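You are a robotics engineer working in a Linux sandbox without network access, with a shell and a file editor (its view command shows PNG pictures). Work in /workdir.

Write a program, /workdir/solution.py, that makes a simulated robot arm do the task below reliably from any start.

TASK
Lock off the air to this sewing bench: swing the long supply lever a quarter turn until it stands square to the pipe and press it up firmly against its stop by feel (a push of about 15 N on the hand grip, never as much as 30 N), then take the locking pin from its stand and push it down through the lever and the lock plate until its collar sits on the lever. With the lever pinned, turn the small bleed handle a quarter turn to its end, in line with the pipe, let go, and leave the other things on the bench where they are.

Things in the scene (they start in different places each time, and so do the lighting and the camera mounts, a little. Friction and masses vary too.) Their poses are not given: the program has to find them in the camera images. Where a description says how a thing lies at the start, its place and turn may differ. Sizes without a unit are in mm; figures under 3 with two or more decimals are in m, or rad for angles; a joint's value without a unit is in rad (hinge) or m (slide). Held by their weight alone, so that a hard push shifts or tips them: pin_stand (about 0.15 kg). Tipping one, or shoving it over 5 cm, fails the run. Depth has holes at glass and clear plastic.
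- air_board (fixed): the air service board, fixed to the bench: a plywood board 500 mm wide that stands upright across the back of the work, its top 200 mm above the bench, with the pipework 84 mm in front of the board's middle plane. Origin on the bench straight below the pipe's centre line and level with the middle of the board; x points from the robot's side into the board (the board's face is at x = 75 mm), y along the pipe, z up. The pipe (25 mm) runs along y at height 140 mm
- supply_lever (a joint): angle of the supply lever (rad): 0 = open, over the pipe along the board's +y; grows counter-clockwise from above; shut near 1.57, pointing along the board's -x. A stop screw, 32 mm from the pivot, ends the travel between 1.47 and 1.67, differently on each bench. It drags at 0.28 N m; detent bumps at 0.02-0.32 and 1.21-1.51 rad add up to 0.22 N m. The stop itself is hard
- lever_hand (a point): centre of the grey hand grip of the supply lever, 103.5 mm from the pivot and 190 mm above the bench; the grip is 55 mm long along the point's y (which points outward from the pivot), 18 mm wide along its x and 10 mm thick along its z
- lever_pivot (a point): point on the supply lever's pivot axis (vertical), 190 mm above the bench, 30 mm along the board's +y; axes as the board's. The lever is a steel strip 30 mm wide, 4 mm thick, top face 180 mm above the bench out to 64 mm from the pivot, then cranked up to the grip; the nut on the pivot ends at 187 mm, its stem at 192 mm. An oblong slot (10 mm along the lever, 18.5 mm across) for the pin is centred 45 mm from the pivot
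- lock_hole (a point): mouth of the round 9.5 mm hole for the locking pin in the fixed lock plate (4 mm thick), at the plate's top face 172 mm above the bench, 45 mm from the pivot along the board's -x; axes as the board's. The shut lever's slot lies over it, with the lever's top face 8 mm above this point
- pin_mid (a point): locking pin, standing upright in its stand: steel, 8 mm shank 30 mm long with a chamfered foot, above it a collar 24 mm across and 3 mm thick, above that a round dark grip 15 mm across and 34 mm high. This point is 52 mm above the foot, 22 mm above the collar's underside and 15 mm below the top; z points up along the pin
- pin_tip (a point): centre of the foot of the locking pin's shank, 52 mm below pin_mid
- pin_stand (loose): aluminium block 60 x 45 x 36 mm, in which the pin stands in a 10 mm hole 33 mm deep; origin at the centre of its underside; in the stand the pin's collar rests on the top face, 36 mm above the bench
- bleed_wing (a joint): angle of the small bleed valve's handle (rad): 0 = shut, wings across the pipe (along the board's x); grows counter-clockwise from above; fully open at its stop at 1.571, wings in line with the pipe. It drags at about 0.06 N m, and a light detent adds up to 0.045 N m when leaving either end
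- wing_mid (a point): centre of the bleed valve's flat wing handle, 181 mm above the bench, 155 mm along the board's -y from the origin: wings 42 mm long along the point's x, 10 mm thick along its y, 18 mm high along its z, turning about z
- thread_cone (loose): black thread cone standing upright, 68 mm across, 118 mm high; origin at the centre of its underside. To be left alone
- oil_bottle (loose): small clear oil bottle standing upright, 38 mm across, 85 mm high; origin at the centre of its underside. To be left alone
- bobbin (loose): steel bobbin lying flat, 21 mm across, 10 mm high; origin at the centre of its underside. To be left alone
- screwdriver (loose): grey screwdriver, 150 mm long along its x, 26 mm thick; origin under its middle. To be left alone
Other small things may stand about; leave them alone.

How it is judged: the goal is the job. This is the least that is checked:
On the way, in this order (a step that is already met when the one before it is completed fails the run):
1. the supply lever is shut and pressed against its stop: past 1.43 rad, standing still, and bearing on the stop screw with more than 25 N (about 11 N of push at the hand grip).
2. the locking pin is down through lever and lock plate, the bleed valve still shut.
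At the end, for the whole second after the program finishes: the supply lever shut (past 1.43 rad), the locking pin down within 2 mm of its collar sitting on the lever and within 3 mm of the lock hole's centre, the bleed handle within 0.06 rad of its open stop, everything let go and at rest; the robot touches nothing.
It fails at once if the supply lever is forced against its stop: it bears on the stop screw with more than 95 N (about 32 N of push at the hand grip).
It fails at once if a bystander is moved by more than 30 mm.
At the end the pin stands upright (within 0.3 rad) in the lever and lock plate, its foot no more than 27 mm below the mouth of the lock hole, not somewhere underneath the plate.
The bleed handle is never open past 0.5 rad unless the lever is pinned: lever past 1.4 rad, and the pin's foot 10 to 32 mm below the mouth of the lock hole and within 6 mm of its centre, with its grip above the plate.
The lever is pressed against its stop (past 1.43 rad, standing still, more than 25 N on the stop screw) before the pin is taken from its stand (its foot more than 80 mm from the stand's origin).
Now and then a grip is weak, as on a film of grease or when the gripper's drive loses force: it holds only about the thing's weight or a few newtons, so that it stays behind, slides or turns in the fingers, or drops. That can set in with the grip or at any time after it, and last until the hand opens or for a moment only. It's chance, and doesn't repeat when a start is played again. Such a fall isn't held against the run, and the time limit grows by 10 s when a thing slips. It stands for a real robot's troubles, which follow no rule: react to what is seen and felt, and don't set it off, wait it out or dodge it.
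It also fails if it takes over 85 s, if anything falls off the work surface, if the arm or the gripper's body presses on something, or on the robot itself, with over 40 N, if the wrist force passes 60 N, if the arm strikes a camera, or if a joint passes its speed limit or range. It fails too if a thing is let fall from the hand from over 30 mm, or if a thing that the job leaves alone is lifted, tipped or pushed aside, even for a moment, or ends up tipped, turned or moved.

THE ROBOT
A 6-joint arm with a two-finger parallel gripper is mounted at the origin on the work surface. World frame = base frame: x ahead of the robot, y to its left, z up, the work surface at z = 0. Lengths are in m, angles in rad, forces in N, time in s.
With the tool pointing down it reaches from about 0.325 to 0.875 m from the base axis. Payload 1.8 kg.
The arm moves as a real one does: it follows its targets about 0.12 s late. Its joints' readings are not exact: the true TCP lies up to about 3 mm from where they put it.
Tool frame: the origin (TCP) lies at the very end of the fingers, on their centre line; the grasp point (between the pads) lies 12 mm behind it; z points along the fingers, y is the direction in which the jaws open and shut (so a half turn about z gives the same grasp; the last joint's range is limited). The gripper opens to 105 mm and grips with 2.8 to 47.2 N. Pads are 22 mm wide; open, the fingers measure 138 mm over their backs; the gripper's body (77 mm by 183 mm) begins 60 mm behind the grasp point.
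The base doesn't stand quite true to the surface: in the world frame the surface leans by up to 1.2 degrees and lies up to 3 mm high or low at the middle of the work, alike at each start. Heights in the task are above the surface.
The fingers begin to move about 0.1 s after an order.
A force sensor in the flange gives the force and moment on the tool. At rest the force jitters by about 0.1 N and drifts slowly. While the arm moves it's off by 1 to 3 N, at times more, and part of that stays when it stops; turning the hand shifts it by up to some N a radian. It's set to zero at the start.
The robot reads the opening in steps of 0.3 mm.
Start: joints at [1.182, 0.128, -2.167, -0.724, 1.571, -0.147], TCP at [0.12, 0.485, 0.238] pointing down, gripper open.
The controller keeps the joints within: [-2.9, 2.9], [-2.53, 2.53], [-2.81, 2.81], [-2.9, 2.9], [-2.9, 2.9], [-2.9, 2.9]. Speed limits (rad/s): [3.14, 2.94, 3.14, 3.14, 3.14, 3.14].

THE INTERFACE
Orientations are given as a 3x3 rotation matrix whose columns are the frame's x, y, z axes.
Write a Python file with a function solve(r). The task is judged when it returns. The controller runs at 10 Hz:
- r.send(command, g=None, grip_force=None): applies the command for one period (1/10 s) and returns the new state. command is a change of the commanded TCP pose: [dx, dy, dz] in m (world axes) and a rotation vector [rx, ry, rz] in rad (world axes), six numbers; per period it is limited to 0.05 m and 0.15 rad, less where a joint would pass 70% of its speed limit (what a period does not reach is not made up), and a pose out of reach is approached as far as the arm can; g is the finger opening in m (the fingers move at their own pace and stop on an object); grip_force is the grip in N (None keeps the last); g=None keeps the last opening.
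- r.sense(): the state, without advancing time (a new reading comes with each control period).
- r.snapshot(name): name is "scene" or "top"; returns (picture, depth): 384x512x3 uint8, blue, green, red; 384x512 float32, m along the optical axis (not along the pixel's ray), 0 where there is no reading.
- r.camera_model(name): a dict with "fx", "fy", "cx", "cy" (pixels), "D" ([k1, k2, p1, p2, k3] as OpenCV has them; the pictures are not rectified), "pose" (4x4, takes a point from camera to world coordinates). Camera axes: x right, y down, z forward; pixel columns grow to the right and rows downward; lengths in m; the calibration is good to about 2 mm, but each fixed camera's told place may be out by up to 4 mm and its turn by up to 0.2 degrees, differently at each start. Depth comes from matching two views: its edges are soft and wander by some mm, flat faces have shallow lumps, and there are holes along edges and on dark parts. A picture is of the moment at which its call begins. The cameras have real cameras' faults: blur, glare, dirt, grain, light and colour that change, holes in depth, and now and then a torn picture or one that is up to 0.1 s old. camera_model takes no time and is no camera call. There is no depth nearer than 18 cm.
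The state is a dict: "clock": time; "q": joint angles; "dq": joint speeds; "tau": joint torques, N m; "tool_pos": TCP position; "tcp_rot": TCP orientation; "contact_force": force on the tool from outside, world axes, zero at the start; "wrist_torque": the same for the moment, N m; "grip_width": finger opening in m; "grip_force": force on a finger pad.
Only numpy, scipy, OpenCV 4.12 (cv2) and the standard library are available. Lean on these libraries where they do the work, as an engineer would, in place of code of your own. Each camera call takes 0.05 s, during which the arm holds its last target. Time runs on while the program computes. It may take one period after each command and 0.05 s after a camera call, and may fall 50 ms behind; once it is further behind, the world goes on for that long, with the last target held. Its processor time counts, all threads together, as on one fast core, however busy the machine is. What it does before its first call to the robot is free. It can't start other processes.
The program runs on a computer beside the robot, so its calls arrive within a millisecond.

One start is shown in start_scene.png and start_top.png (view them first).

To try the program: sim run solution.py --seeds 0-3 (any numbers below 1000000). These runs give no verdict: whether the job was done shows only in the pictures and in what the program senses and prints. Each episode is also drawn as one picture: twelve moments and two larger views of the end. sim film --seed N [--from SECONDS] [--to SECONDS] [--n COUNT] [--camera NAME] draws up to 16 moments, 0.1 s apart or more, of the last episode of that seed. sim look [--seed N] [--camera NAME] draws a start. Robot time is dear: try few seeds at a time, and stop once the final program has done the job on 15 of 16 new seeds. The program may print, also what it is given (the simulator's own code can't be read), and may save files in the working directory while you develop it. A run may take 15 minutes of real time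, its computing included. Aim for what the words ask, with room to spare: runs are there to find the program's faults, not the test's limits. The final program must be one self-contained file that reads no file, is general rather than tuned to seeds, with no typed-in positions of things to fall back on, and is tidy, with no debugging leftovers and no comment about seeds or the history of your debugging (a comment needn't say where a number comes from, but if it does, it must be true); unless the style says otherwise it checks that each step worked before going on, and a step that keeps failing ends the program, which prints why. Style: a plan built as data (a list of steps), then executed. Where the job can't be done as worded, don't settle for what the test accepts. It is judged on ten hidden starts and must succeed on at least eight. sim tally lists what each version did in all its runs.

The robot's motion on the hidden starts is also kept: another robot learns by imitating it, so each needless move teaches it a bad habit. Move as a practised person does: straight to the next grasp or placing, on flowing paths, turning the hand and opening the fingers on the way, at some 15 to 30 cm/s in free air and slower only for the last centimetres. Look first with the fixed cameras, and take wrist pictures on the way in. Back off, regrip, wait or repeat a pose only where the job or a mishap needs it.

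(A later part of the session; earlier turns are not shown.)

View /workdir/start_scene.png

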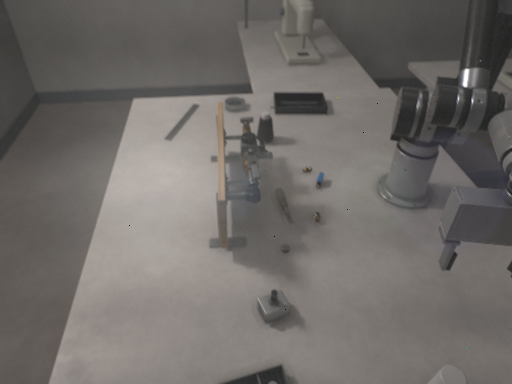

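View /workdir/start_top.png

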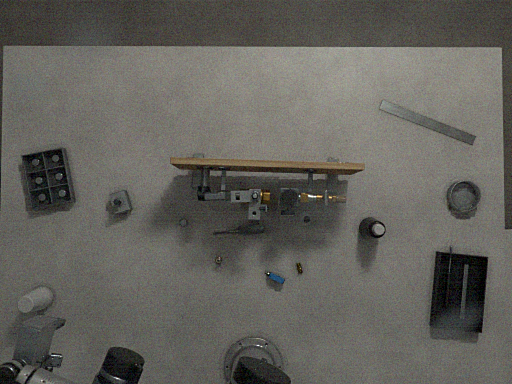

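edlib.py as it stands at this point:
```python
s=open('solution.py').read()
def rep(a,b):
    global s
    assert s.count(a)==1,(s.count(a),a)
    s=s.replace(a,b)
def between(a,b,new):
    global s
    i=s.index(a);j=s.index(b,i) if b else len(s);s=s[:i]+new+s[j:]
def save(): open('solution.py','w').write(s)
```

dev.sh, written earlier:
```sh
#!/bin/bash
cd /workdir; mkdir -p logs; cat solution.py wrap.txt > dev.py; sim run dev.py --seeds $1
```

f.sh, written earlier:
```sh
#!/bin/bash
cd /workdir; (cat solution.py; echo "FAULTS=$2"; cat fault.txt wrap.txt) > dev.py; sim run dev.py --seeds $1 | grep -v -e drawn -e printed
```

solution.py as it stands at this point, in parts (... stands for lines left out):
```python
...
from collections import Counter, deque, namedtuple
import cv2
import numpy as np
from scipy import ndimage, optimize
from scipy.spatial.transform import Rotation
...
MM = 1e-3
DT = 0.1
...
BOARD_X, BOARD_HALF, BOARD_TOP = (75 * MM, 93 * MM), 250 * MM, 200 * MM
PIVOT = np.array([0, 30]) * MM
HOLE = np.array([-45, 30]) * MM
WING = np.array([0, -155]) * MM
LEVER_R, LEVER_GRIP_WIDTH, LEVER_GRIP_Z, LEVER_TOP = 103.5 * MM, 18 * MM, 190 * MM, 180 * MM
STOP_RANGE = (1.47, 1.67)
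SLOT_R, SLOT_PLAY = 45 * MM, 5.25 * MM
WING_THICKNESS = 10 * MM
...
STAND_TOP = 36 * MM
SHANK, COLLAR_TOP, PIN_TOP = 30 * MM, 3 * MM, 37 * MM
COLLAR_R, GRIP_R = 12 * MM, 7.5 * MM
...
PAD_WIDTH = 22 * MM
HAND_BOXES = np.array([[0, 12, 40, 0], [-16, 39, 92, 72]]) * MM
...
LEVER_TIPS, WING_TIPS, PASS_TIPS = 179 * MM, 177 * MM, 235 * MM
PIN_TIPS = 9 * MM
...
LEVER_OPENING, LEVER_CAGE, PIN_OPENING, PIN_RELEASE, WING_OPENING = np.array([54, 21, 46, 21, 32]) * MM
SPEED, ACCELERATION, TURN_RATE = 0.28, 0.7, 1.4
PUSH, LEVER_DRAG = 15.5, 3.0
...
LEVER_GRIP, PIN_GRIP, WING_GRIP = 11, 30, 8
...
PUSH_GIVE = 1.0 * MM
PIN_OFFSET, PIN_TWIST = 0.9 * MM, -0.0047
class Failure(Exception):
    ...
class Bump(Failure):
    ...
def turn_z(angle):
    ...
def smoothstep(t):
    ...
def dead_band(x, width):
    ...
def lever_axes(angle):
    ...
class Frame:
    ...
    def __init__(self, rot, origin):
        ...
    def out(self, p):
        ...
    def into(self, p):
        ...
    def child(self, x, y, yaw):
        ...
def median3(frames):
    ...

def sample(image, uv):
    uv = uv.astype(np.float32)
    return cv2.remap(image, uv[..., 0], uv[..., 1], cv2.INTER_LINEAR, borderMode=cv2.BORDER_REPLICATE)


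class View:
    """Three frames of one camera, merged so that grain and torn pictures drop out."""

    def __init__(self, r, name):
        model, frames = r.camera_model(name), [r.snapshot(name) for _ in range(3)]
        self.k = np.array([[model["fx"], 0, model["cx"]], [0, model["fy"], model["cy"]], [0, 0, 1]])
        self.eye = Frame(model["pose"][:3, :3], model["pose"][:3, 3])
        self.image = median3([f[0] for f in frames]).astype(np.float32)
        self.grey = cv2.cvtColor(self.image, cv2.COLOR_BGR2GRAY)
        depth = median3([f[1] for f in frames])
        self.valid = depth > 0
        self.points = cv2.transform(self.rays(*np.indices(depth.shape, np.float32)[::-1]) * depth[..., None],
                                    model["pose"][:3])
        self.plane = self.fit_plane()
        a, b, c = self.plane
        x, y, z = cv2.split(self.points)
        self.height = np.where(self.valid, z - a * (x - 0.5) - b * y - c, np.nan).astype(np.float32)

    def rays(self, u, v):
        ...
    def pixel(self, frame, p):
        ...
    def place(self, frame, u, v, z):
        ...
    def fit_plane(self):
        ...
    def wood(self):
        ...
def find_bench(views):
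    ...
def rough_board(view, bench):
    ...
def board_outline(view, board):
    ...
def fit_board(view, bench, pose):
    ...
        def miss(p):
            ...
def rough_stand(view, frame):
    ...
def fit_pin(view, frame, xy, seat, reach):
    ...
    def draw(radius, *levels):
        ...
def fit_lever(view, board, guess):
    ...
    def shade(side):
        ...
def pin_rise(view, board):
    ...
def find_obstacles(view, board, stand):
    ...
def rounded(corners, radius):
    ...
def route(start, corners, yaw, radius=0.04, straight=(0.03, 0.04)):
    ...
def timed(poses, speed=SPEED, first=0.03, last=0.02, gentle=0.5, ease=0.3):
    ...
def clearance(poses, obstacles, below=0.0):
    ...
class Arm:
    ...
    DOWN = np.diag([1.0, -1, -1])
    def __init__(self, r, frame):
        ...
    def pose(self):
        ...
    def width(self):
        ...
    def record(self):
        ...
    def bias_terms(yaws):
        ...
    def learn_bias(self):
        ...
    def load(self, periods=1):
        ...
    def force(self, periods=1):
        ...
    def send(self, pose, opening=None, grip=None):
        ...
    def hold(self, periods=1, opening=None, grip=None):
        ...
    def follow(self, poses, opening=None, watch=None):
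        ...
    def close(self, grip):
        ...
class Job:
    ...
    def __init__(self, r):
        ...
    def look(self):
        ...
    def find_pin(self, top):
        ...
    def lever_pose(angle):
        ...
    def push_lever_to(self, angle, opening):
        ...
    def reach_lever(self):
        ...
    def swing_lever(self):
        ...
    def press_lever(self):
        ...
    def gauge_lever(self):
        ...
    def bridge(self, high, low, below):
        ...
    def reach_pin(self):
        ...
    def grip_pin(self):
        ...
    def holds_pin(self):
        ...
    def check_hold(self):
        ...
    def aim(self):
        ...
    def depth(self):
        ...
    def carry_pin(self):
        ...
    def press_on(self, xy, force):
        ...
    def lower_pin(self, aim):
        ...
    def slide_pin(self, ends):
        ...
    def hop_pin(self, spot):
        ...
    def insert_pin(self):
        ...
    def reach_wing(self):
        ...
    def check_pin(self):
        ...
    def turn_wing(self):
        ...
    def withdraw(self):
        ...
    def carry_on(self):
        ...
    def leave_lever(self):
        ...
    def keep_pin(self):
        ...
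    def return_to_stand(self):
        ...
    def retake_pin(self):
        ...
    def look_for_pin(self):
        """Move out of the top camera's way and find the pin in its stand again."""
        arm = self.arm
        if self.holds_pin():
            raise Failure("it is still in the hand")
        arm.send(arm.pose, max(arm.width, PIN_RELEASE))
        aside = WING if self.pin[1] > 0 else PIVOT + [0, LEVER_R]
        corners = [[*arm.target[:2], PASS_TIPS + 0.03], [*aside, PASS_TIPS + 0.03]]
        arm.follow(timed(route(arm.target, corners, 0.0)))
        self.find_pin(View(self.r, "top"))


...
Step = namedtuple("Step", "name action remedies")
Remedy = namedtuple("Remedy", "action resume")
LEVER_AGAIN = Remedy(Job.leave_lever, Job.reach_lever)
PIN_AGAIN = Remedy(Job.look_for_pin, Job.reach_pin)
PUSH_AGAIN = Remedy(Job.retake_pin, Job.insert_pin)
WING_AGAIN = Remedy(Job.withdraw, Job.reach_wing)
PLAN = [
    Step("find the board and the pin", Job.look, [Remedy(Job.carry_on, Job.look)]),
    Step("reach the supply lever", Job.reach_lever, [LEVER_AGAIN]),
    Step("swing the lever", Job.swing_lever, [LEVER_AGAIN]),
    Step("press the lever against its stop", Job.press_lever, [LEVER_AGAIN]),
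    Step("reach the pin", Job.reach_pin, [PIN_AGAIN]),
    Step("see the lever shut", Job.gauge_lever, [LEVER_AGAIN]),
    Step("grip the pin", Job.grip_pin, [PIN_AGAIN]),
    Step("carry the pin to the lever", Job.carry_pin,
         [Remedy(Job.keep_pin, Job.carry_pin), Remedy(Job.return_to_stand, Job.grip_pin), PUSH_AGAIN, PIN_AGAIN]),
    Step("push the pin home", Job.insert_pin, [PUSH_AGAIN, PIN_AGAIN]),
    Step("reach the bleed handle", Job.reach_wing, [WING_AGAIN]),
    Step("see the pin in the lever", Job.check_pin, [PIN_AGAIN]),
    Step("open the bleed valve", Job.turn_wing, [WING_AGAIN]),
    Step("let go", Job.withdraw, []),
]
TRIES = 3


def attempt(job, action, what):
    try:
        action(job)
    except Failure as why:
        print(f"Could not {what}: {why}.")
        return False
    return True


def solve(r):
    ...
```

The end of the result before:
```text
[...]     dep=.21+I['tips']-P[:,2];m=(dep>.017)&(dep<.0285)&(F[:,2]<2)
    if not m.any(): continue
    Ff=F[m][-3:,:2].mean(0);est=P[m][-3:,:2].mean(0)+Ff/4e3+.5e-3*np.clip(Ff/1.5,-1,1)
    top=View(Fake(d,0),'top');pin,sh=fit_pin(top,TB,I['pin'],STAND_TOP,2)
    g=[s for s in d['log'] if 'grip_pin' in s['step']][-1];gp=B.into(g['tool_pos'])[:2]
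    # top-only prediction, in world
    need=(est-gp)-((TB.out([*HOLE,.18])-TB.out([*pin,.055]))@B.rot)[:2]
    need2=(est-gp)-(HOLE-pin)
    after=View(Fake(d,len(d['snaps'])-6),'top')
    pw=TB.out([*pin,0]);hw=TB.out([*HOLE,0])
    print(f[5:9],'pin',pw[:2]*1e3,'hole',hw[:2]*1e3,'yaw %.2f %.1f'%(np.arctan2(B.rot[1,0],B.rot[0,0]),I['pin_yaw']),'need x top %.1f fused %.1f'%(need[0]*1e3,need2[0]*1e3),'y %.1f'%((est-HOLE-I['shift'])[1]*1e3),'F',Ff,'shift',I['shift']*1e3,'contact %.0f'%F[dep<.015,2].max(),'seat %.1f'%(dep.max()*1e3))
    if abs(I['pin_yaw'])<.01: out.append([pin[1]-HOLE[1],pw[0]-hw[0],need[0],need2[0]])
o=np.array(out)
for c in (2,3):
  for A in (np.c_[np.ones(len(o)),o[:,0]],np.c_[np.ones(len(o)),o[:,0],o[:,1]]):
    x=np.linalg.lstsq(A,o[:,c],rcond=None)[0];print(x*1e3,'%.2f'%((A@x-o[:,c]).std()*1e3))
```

```bash
cd /workdir && ./f.sh 107 "['stay','slide15']"; sim tally | tail -2; python3 - <<'EOF'
import pickle,numpy as np,cv2
ims=[]
for n in ['e76e','c19d','6e17','839b','7af7','41a1']:
    d=pickle.load(open(f'logs/{n}.pkl','rb'))
    t=[s[2][0] for s in d['snaps'] if s[1]=='top']
    a=np.median(t[:3],0);b=np.median(t[-3:],0);b*=np.median(a)/np.median(b)
    ims.append(np.clip(128+2*(b-a),0,255).astype(np.uint8))
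cv2.imwrite('diff.png',np.vstack([np.hstack(ims[:3]),np.hstack(ims[3:])]))
EOF
```

View /workdir/diff.png

```text
seed 107: ran (30.4 s)
  peaks (forces smoothed over 0.04 s; joint_speed as a share of its limit): {'wrist_N': 34.79, 'joint_speed': 0.47}
    Lever pressed with 15.1 N at about 1.59 rad.
    DBG lever seen 1.6452719028303395 1.5912719028303395
    Could not carry the pin to the lever: the pin slipped from the fingers.
    Could not keep pin: the pin slipped from the fingers.
    DBG lowered 19.4 [0.74 0.15] 15.148727361109893 [ 1.75 -0.59  5.48]
    DBG slid [0.83 1.28] [ 0.92 -8.22 16.45]
    DBG slid [ 1.25 -2.17] [-1.26  9.4  19.98]
    Could not push the pin home: the pin stops short, or has slid in the fingers.
    DBG lowered 23.4 [ 2.94 -1.16] 30.013326622761348 [-6.39 10.85 22.54]
    DBG rise 0.016687676
    DBG wing [   0.14 -149.53  178.2  1577.57] -0.08343733725116761 0.009945
    The air is locked off and the bleed valve is open.
    LOG b839
1 run
version 15, dev.py: 1 runs, on seeds 107; peak wrist force 35 N, highest fall 0 mm, largest shift of a thing to be left alone 5 mm
The program as it stands hasn't run.
```

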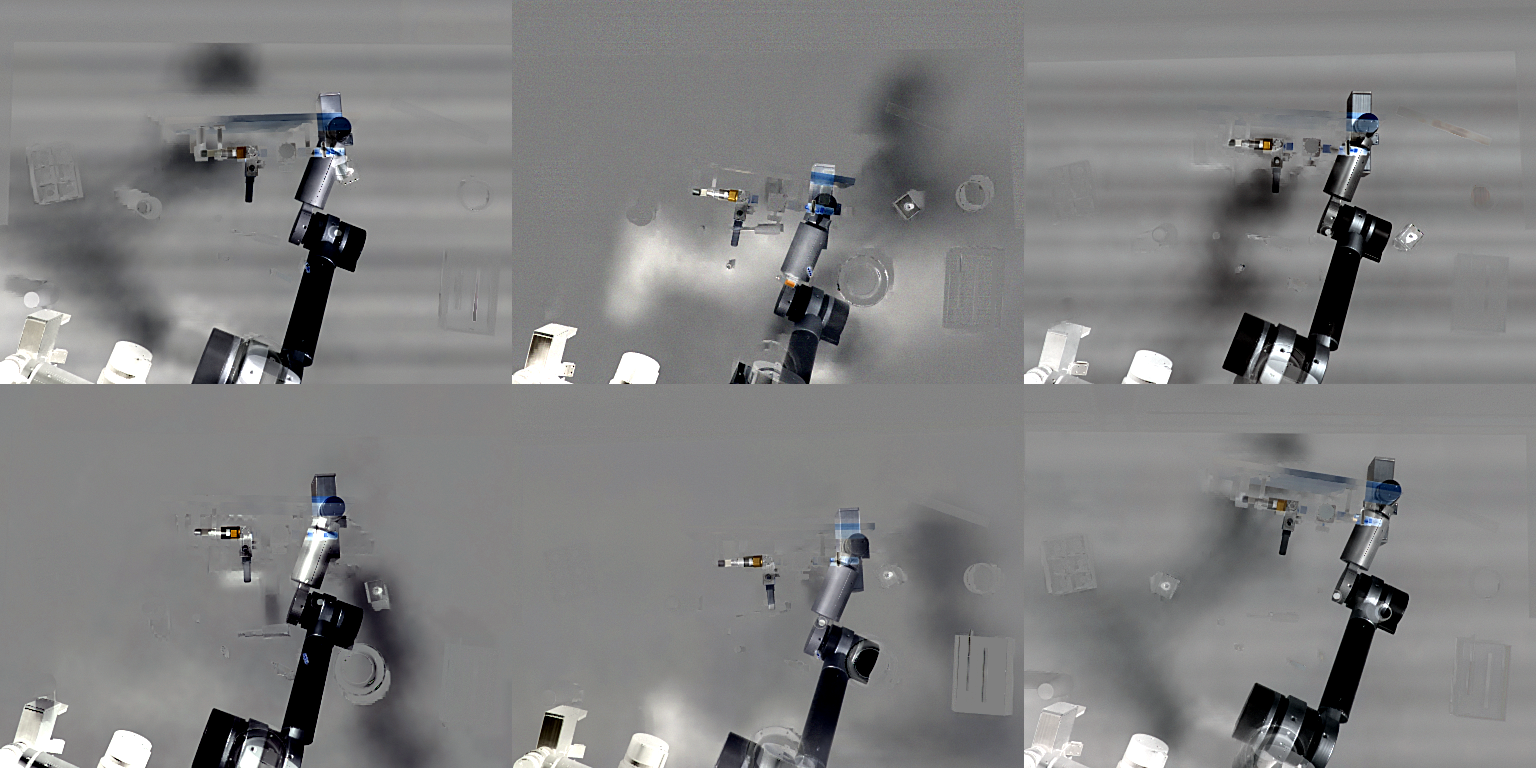

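```bash
cd /workdir && cat hov.py | head -20; python3 - <<'EOF'
import pickle,numpy as np,cv2,glob,os
from hov import *
np.set_printoptions(precision=1,suppress=True,linewidth=200,floatmode='fixed')
rows=[]
for n in ['e76e','c19d','6e17','839b','7af7','41a1','0eea','b839']:
    d=pickle.load(open(f'logs/{n}.pkl','rb'));I=d['info'];TB=Frame(*I['top_board']);B=Frame(*I['board'])
    a=View(Fake(d,0),'top');b=View(Fake(d,len(d['snaps'])-6),'top')
    g=np.stack(np.meshgrid(np.arange(-60,60,.5),np.arange(-60,60,.5)),-1)*1e-3+I['pin']
    uv=a.pixel(TB,np.dstack([g,np.full(g.shape[:2],.036)]))
    A,Bb=[cv2.remap(v.image,uv[...,0].astype('f4'),uv[...,1].astype('f4'),cv2.INTER_CUBIC) for v in(a,b)]
    for im in(A,Bb):
        im[120,:]=(0,0,255);im[:,120]=(0,0,255)
    rows.append(np.vstack([A,Bb]))
    G=[s for s in d['log'] if 'grip_pin' in s['step']]
    print(n,'shift',I['shift']*1e3,'grip pos-pin',(B.into(G[-1]['tool_pos'])[:2]-I['pin'])*1e3,'yaw',I['pin_yaw'])
cv2.imwrite('diff.png',np.clip(np.hstack(rows),0,255).astype(np.uint8))
EOF
```

View /workdir/diff.png

```text
import pickle,sys,numpy as np,cv2
sys.path.insert(0,'.')
from solution import *
class Fake:
    def __init__(s,d,i): s.d=d;s.i=i
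    def camera_model(s,n): return s.d['cams'][n]
    def snapshot(s,n): s.i+=1; assert s.d['snaps'][s.i-1][1]==n; return s.d['snaps'][s.i-1][2]
if __name__=='__main__':
  rows=[]
  for k in sys.argv[1:]:
    d=pickle.load(open(f'logs/{k}.pkl','rb'));B=Frame(*d['info']['board']);t=[]
    for i in (9,12):
        v=View(Fake(d,i),'scene');u,w=v.pixel(B,[*HOLE,.195]).astype(int)
        c=v.image[w-28:w+22,u-25:u+25];t.append(np.clip(c/np.percentile(c,99)*255,0,255))
    h=v.height[w-28:w+22,u-25:u+25];zc=cv2.applyColorMap(np.clip(np.nan_to_num((h-.13)/.14)*255,0,255).astype(np.uint8),cv2.COLORMAP_TURBO)
    t+=[np.clip(128+1.5*(t[1]-t[0]),0,255),zc]
    rows.append(cv2.resize(np.hstack(t).astype(np.uint8),None,fx=7,fy=7,interpolation=cv2.INTER_CUBIC))
  cv2.imwrite('pics/z.png',np.vstack(rows))
e76e shift [-0.0 -0.4] grip pos-pin [ 0.0 -0.7] yaw 0.1
c19d shift [0.1 6.8] grip pos-pin [0.1 3.4] yaw 0.0
6e17 shift [-0.0  0.0] grip pos-pin [-0.4 -0.6] yaw 0.0
839b shift [ 0.0 -0.2] grip pos-pin [-0.4 -0.8] yaw 0.0
7af7 shift [-0.4  5.5] grip pos-pin [0.6 3.1] yaw 0.0
41a1 shift [0.1 1.8] grip pos-pin [0.1 1.0] yaw 0.0
0eea shift [ 0.2 -3.2] grip pos-pin [1.5 0.1] yaw 0.0
b839 shift [-0.4  5.5] grip pos-pin [-0.4  5.9] yaw 0.0
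```

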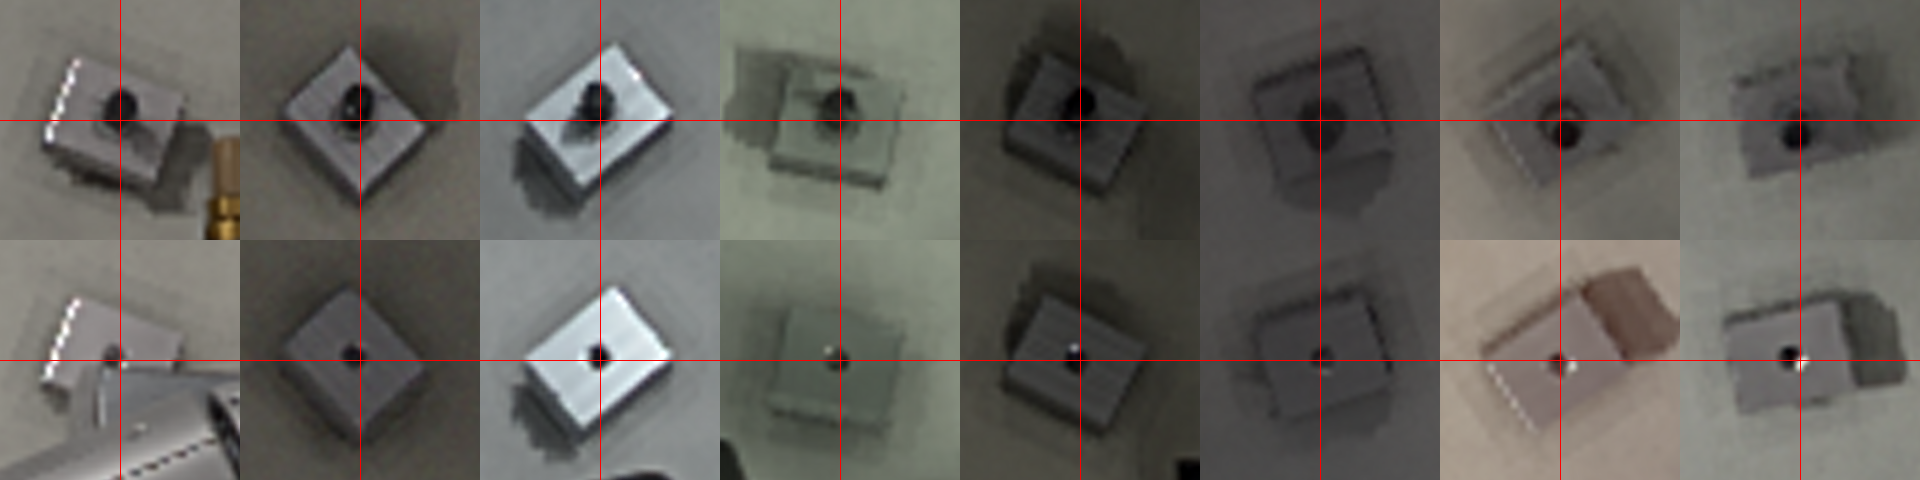

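```bash
cd /workdir && cp solution.py solution_dbg.py && sed -i '/print("DBG/d' solution.py && cat > e10.py <<'EOF'
from edlib import *
rep('''        self.image = median3([f[0] for f in frames]).astype(np.float32)
        self.grey = cv2.cvtColor(self.image, cv2.COLOR_BGR2GRAY)
        depth = median3([f[1] for f in frames])
''','''        image, depth = (median3(layer) for layer in zip(*frames))
        lens = cv2.initUndistortRectifyMap(self.k, np.array(model["D"]), None, self.k, depth.shape[::-1], cv2.CV_32FC1)
        depth = cv2.remap(depth, *lens, cv2.INTER_NEAREST)
        self.image = cv2.remap(image, *lens, cv2.INTER_LINEAR).astype(np.float32)
        self.grey = cv2.cvtColor(self.image, cv2.COLOR_BGR2GRAY)
''')
rep('"""Three frames of one camera, merged so that grain and torn pictures drop out."""','"""Three frames of one camera, merged so that grain and torn pictures drop out, and rectified."""')
between('def attempt(job',None,'''def recover(job, step):
    """Apply the first of the step's remedies that works; returns where in the plan to resume."""
    obstacle = Failure("there is no remedy for that")
    for remedy in step.remedies:
        try:
            remedy.action(job)
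            return [s.action for s in PLAN].index(remedy.resume)
        except Failure as why:
            obstacle = why
    raise obstacle


def solve(r):
    job, failures, index = Job(r), Counter(), 0
    while index < len(PLAN):
        step = PLAN[index]
        try:
            step.action(job)
            index += 1
        except Failure as why:
            print(f"Could not {step.name}: {why}.")
            failures[step.name] += 1
            try:
                if failures[step.name] == TRIES:
                    raise Failure(f"it failed {TRIES} times")
                index = recover(job, step)
            except Failure as reason:
                print(f"Stopped with the job unfinished: {reason}.")
                return
    print("The air is locked off and the bleed valve is open.")
''')
rep('''        if self.holds_pin():
            raise Failure("it is still in the hand")''','''        if self.holds_pin():
            raise Failure("the pin is still in the hand")''')
save()
EOF
python3 e10.py; awk 'length>120{print FILENAME": "FNR}' solution.py; grep -n DBG solution.py; python3 -m pyflakes solution.py 2>&1 | head; python3 - <<'EOF'
import re,ast,pickle,numpy as np,time
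src=open('solution.py').read()
t=ast.parse(src)
names=[n.id for n in ast.walk(t) if isinstance(n,ast.Name) and isinstance(n.ctx,ast.Store)]+[n.name for n in ast.walk(t) if isinstance(n,(ast.FunctionDef,ast.ClassDef))]+[n.attr for n in ast.walk(t) if isinstance(n,ast.Attribute) and isinstance(n.ctx,ast.Store)]
print([n for n in set(names) if len(re.findall(r'\b'+n+r'\b',src))<2])
from hov import *
import solution_dbg as old
d=pickle.load(open('logs/b839.pkl','rb'))
for i in range(2):
    t0=time.process_time();a=View(Fake(d,0),'top');t1=time.process_time();b=old.View(Fake(d,0),'top');t2=time.process_time()
print(abs(a.image-b.image).max(),np.nanmax(abs(a.height-b.height)),t1-t0,t2-t1)
EOF
```

```text
['solve']
0.0 0.0 0.007109888000000009 0.00369872800000004
```

```bash
cd /workdir && sim run solution.py --seeds 200-203
```

```text
seed 200: ran (23.4 s)
  peaks (forces smoothed over 0.04 s; joint_speed as a share of its limit): {'wrist_N': 20.8, 'joint_speed': 0.47}
  printed:
    Lever pressed with 14.8 N at about 1.51 rad.
    The air is locked off and the bleed valve is open.
seed 201: ran (23.2 s)
  peaks (forces smoothed over 0.04 s; joint_speed as a share of its limit): {'wrist_N': 19.2, 'joint_speed': 0.47}
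  printed:
    Lever pressed with 15.1 N at about 1.55 rad.
    The air is locked off and the bleed valve is open.
seed 202: ran (23.1 s)
  peaks (forces smoothed over 0.04 s; joint_speed as a share of its limit): {'wrist_N': 20.67, 'joint_speed': 0.47}
  printed:
    Lever pressed with 15.3 N at about 1.51 rad.
    The air is locked off and the bleed valve is open.
seed 203: ran (22.5 s)
  peaks (forces smoothed over 0.04 s; joint_speed as a share of its limit): {'wrist_N': 22.73, 'joint_speed': 0.46}
  printed:
    Lever pressed with 15.7 N at about 1.51 rad.
    The air is locked off and the bleed valve is open.
seed 200 drawn, picture: /workdir/pics/film_54_200.png
seed 201 drawn, picture: /workdir/pics/film_54_201.png
seed 202 drawn, picture: /workdir/pics/film_54_202.png
seed 203 drawn, picture: /workdir/pics/film_54_203.png
4 run
```

View /workdir/pics/film_54_200.png

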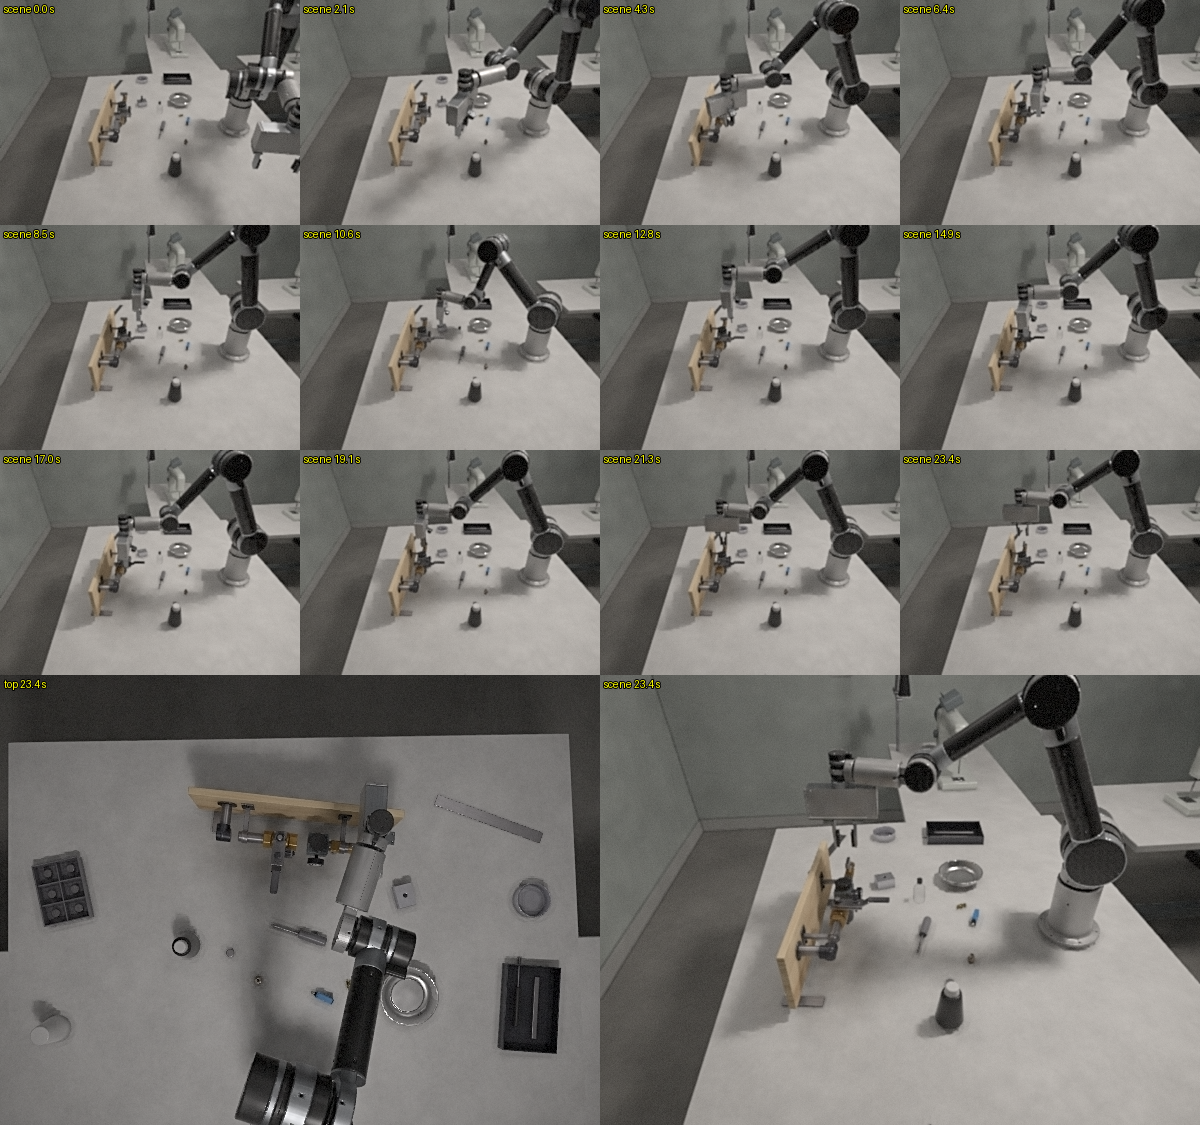

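```bash
cd /workdir && sim run solution.py --seeds 204-209; sim tally | tail -2
```

```text
seed 204: ran (30.0 s)
  peaks (forces smoothed over 0.04 s; joint_speed as a share of its limit): {'wrist_N': 28.88, 'joint_speed': 0.47}
  printed:
    Lever pressed with 16.4 N at about 1.59 rad.
    Could not carry the pin to the lever: the pin slipped from the fingers.
    Could not push the pin home: the pin stops short, or has slid in the fingers.
    The air is locked off and the bleed valve is open.
seed 205: ran (26.4 s)
  peaks (forces smoothed over 0.04 s; joint_speed as a share of its limit): {'wrist_N': 24.45, 'joint_speed': 0.47}
  printed:
    Lever pressed with 14.6 N at about 1.62 rad.
    Could not carry the pin to the lever: the pin slipped from the fingers.
    The air is locked off and the bleed valve is open.
seed 206: ran (23.6 s)
  peaks (forces smoothed over 0.04 s; joint_speed as a share of its limit): {'wrist_N': 20.54, 'joint_speed': 0.47}
  printed:
    Lever pressed with 15.8 N at about 1.63 rad.
    The air is locked off and the bleed valve is open.
seed 207: ran (24.8 s)
  peaks (forces smoothed over 0.04 s; joint_speed as a share of its limit): {'wrist_N': 23.9, 'joint_speed': 0.47}
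  printed:
    Lever pressed with 15.5 N at about 1.52 rad.
    The air is locked off and the bleed valve is open.
seed 208: ran (2.2 s)
  peaks (forces smoothed over 0.04 s; joint_speed as a share of its limit): {'wrist_N': 0.01, 'joint_speed': 0.0}
  printed:
    Could not find the board and the pin: the pin's stand is not seen.
    Could not find the board and the pin: the pin's stand is not seen.
    Could not find the board and the pin: the pin's stand is not seen.
    Stopped with the job unfinished: it failed 3 times.
seed 209: ran (22.9 s)
  peaks (forces smoothed over 0.04 s; joint_speed as a share of its limit): {'wrist_N': 22.83, 'joint_speed': 0.47}
  printed:
    Lever pressed with 15.1 N at about 1.47 rad.
    The air is locked off and the bleed valve is open.
seed 204 drawn, picture: /workdir/pics/film_60_204.png
seed 205 drawn, picture: /workdir/pics/film_60_205.png
seed 206 drawn, picture: /workdir/pics/film_60_206.png
seed 207 drawn, picture: /workdir/pics/film_60_207.png
seed 209 drawn, picture: /workdir/pics/film_60_209.png
6 run
version 15, dev.py: 1 runs, on seeds 107; peak wrist force 35 N, highest fall 0 mm, largest shift of a thing to be left alone 5 mm
version 16, solution.py as it stands: 10 runs, on seeds 200-209; peak wrist force 29 N, highest fall 0 mm, largest shift of a thing to be left alone 2 mm
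```

```bash
cd /workdir && ./dev.sh 208; sim look --seed 208 --camera top
```

View /workdir/pics/film_60_204.png

```text
seed 208: ran (2.5 s)
  peaks (forces smoothed over 0.04 s; joint_speed as a share of its limit): {'wrist_N': 0.01, 'joint_speed': 0.0}
  printed:
    Could not find the board and the pin: the pin's stand is not seen.
    Could not find the board and the pin: the pin's stand is not seen.
    Could not find the board and the pin: the pin's stand is not seen.
    Stopped with the job unfinished: it failed 3 times.
    LOG f306
1 run
picture: /workdir/pics/look_3.png
```

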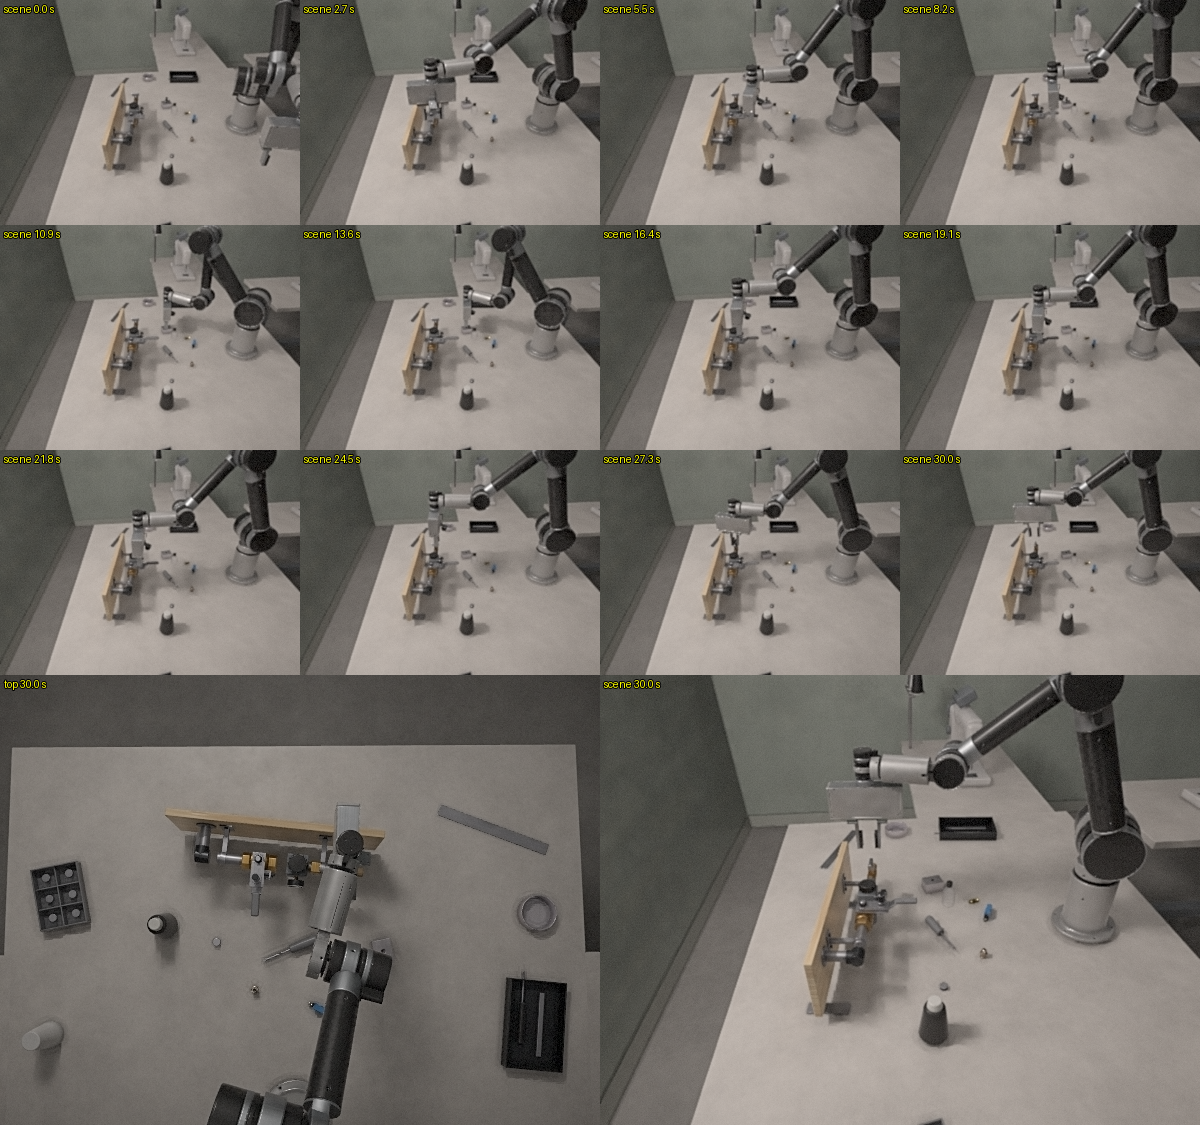

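```bash
cd /workdir && cat > st.py <<'EOF'
import pickle,sys,numpy as np,cv2
from hov import *
np.set_printoptions(precision=1,suppress=True,linewidth=200,floatmode='fixed')
d=pickle.load(open('logs/f306.pkl','rb'))
view=View(Fake(d,0),'top')
height = cv2.medianBlur(np.nan_to_num(view.height, nan=STAND_TOP), 5)
_, labels, stats, _ = cv2.connectedComponentsWithStats((height > 0.5 * STAND_TOP).astype(np.uint8))
for i,(x,y,w,h,area) in enumerate(stats):
    if area<60: continue
    box = np.s_[y:y + h, x:x + w]; mask = (labels[box] == i) & view.valid[box]
    if mask.sum()<10: print(x,y,w,h,area,'holes');continue
    p = view.points[box][mask]
    sides = 2 * np.sqrt(3 * np.linalg.eigvalsh(np.cov(p[:, :2].T)))
    shape = np.r_[sides, np.percentile(height[box][mask], [50, 98])] / MM
    print(x,y,w,h,area,mask.sum(),shape,np.sum(((shape - [47, 62, 35, 54]) / [6, 8, 5, 8]) ** 2))
zc=cv2.applyColorMap(np.clip(np.nan_to_num(view.height/.1)*255,0,255).astype(np.uint8),cv2.COLORMAP_TURBO);zc[~view.valid]=255
cv2.imwrite('pics/z.png',cv2.resize(np.hstack([view.image.astype(np.uint8),zc]),None,fx=1.9,fy=1.9,interpolation=cv2.INTER_NEAREST))
EOF
python3 st.py
```

View /workdir/pics/z.png

```text
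0 0 512 384 172510 172116 [1337.4 1657.4   -0.4   12.6] 86102.24782741322
0 28 139 13 922 23 [221.0 612.7  36.0  36.0] 5585.679026255487
142 33 345 22 2218 42 [ 320.8 1244.0   36.0   36.0] 23918.874276157956
488 48 17 110 729 12 [237.0 649.3  36.0  36.0] 6397.310359832145
121 138 211 71 7550 5213 [152.8 496.6 146.5 191.3] 4055.1333641119227
493 163 19 73 515 holes
346 192 32 25 598 511 [ 59.5  67.3  67.4 112.4] 100.15387481975169
290 231 16 14 171 46 [18.7 36.4 73.1 80.2] 101.22498952483711
230 234 20 10 97 97 [15.9 54.2 19.9 23.8] 51.17070330669041
319 253 53 52 1073 1061 [153.8 164.4  23.3  32.8] 493.2534465229767
471 265 11 59 213 213 [ 20.5 155.0  19.8  22.6] 179.26186906760074
344 272 9 15 72 72 [19.8 38.3 18.6 19.7] 58.36324347454976
0 279 146 105 7244 5392 [137.4 419.6 428.8 503.3] 11583.75495015033
215 338 73 46 2404 2055 [ 81.6 140.8 269.6 350.4] 3705.2583213714997
```

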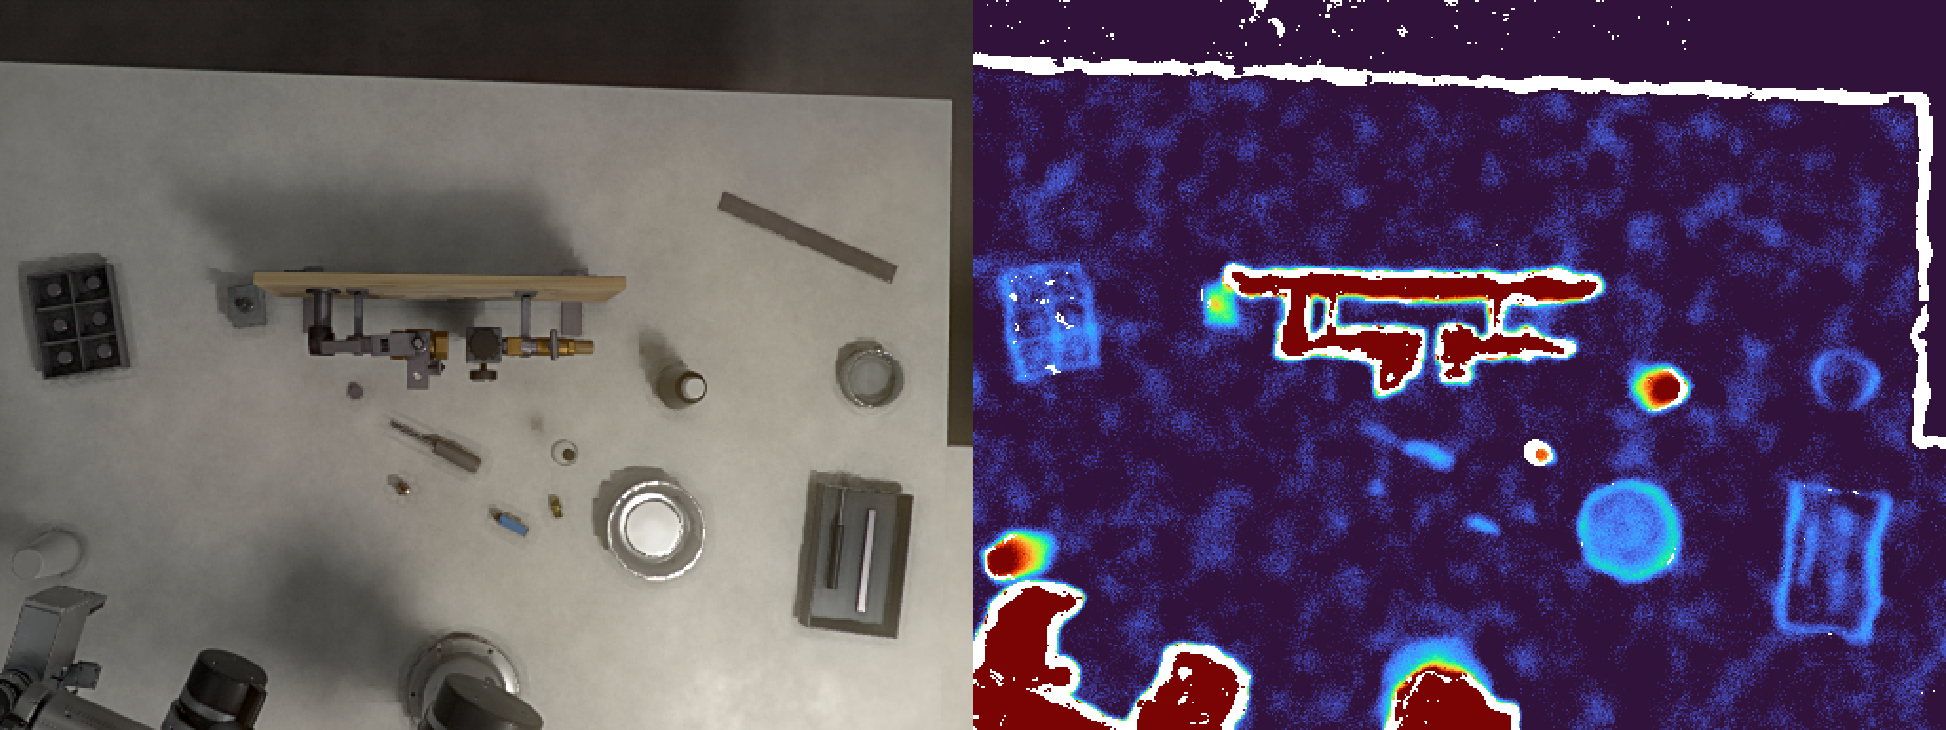

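```bash
cd /workdir && ls; ls data* caps* 2>/dev/null | head -30; python3 - <<'EOF'
import pickle,glob,numpy as np
from hov import *
np.set_printoptions(precision=0,suppress=True,linewidth=200,floatmode='fixed')
for f in sorted(glob.glob('logs/*.pkl')):
    d=pickle.load(open(f,'rb'));I=d['info']
    if 'pin' in I:
        B=Frame(*I['top_board']);print(f,'board',B.origin[:2]*1e3,'%.2f'%np.arctan2(B.rot[1,0],B.rot[0,0]),'pin rel',I['pin']*1e3,'world',B.out([*I['pin'],0])[:2]*1e3, 'r %.0f'%(np.linalg.norm(B.out([*I['pin'],0])[:2])*1e3), I.get('pin_yaw'))
d=pickle.load(open('logs/f306.pkl','rb'));v=View(Fake(d,0),'top');bench=find_bench([v]);B=bench.child(*fit_board(v,bench,rough_board(v,bench)))
p=v.place(B,np.array(129.),np.array(159.),.05);print(B.origin*1e3,p*1e3,B.out([*p,0])*1e3, v.eye.origin*1e3)
EOF
time sim look --seed 300 --camera top
```

```text
br.py
chk.py
data
dev.py
dev.sh
diff.png
e1.py
e10.py
e1_body.py
e9.py
ed1.py
ed2.py
ed3.py
ed4.py
ed5.py
ed6.py
ed7.py
edlib.py
f.sh
fault.txt
hov.py
kin.py
kin2.py
logs
percep.py
pics
probe.py
res.py
show.py
solution.py
solution_dbg.py
st.py
start_scene.png
start_top.png
t1.py
t2.py
t3.py
t4.py
test_hov.txt
test_ins.txt
viz.py
wrap.txt
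data:
p0.pkl
p1.pkl
p10.pkl
p11.pkl
p2.pkl
p3.pkl
p4.pkl
p5.pkl
p6.pkl
p7.pkl
p8.pkl
p9.pkl
logs/07e7.pkl board [537. -36.] -0.18 pin rel [ -81. -326.] world [ 399. -341.] r 525 1.1102230246251565e-15
logs/0b4b.pkl board [548. -47.] -0.14 pin rel [-115. -364.] world [ 383. -391.] r 547 1.1102230246251565e-15
logs/0d1b.pkl board [624.  32.] 0.03 pin rel [-258. -315.] world [ 376. -291.] r 476 1.1102230246251565e-15
logs/0eea.pkl board [617. -64.] 0.14 pin rel [-83. 355.] world [485. 275.] r 557 0.0
logs/138a.pkl board [458. 155.] -0.13 pin rel [  -9. -585.] world [ 373. -423.] r 564 1.1102230246251565e-15
logs/41a1.pkl board [685. -70.] -0.15 pin rel [-258.  351.] world [483. 316.] r 577 0.0
logs/6841.pkl board [532.  85.] -0.05 pin rel [ -59. -428.] world [ 452. -340.] r 566 1.1102230246251565e-15
logs/6aed.pkl board [668.  -2.] -0.10 pin rel [-261.  335.] world [440. 357.] r 567 1.1102230246251565e-15
logs/6e17.pkl board [648. -40.] -0.08 pin rel [-225. -371.] world [ 394. -392.] r 556 0.0
logs/6fa5.pkl board [543.  35.] 0.11 pin rel [-244. -390.] world [ 345. -380.] r 514 1.1102230246251565e-15
logs/74ef.pkl board [520.  98.] 0.11 pin rel [ -78. -514.] world [ 499. -421.] r 652 1.1102230246251565e-15
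logs/7af7.pkl board [555. -29.] -0.02 pin rel [ -32. -315.] world [ 518. -344.] r 622 0.0
logs/7cdd.pkl board [592.  79.] -0.20 pin rel [-124.  225.] world [514. 324.] r 608 1.1102230246251565e-15
logs/839b.pkl board [627.  16.] 0.00 pin rel [-140. -344.] world [ 487. -328.] r 588 0.0
logs/b839.pkl board [504.  37.] 0.09 pin rel [-121.  223.] world [363. 247.] r 439 0.0
logs/bc8d.pkl board [558. 106.] -0.09 pin rel [-148.  148.] world [424. 266.] r 500 -0.49999999999999933
logs/c19d.pkl board [498.  14.] -0.18 pin rel [  56. -439.] world [ 473. -428.] r 638 0.0
logs/db3d.pkl board [658. -64.] -0.19 pin rel [-399.  383.] world [337. 387.] r 513 1.1102230246251565e-15
logs/e063.pkl board [519.  73.] 0.15 pin rel [ -58. -408.] world [ 521. -338.] r 621 1.1102230246251565e-15
logs/e76e.pkl board [601.  -3.] 0.04 pin rel [ -43. -242.] world [ 567. -246.] r 618 0.1
logs/e84f.pkl board [581.   9.] -0.17 pin rel [-123.  306.] world [511. 331.] r 609 1.1102230246251565e-15
logs/e949.pkl board [603.  -6.] 0.18 pin rel [-36. 368.] world [502. 349.] r 611 1.1102230246251565e-15
logs/f292.pkl board [604.  51.] -0.17 pin rel [-194.  206.] world [448. 287.] r 532 1.1102230246251565e-15
[523.  48.  -1.] [ 64. 291.] [582. 340.  -3.] [ 426.   38. 1438.]
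picture: /workdir/pics/look_4.png

real	0m1.691s
user	0m0.031s
sys	0m0.000s
```

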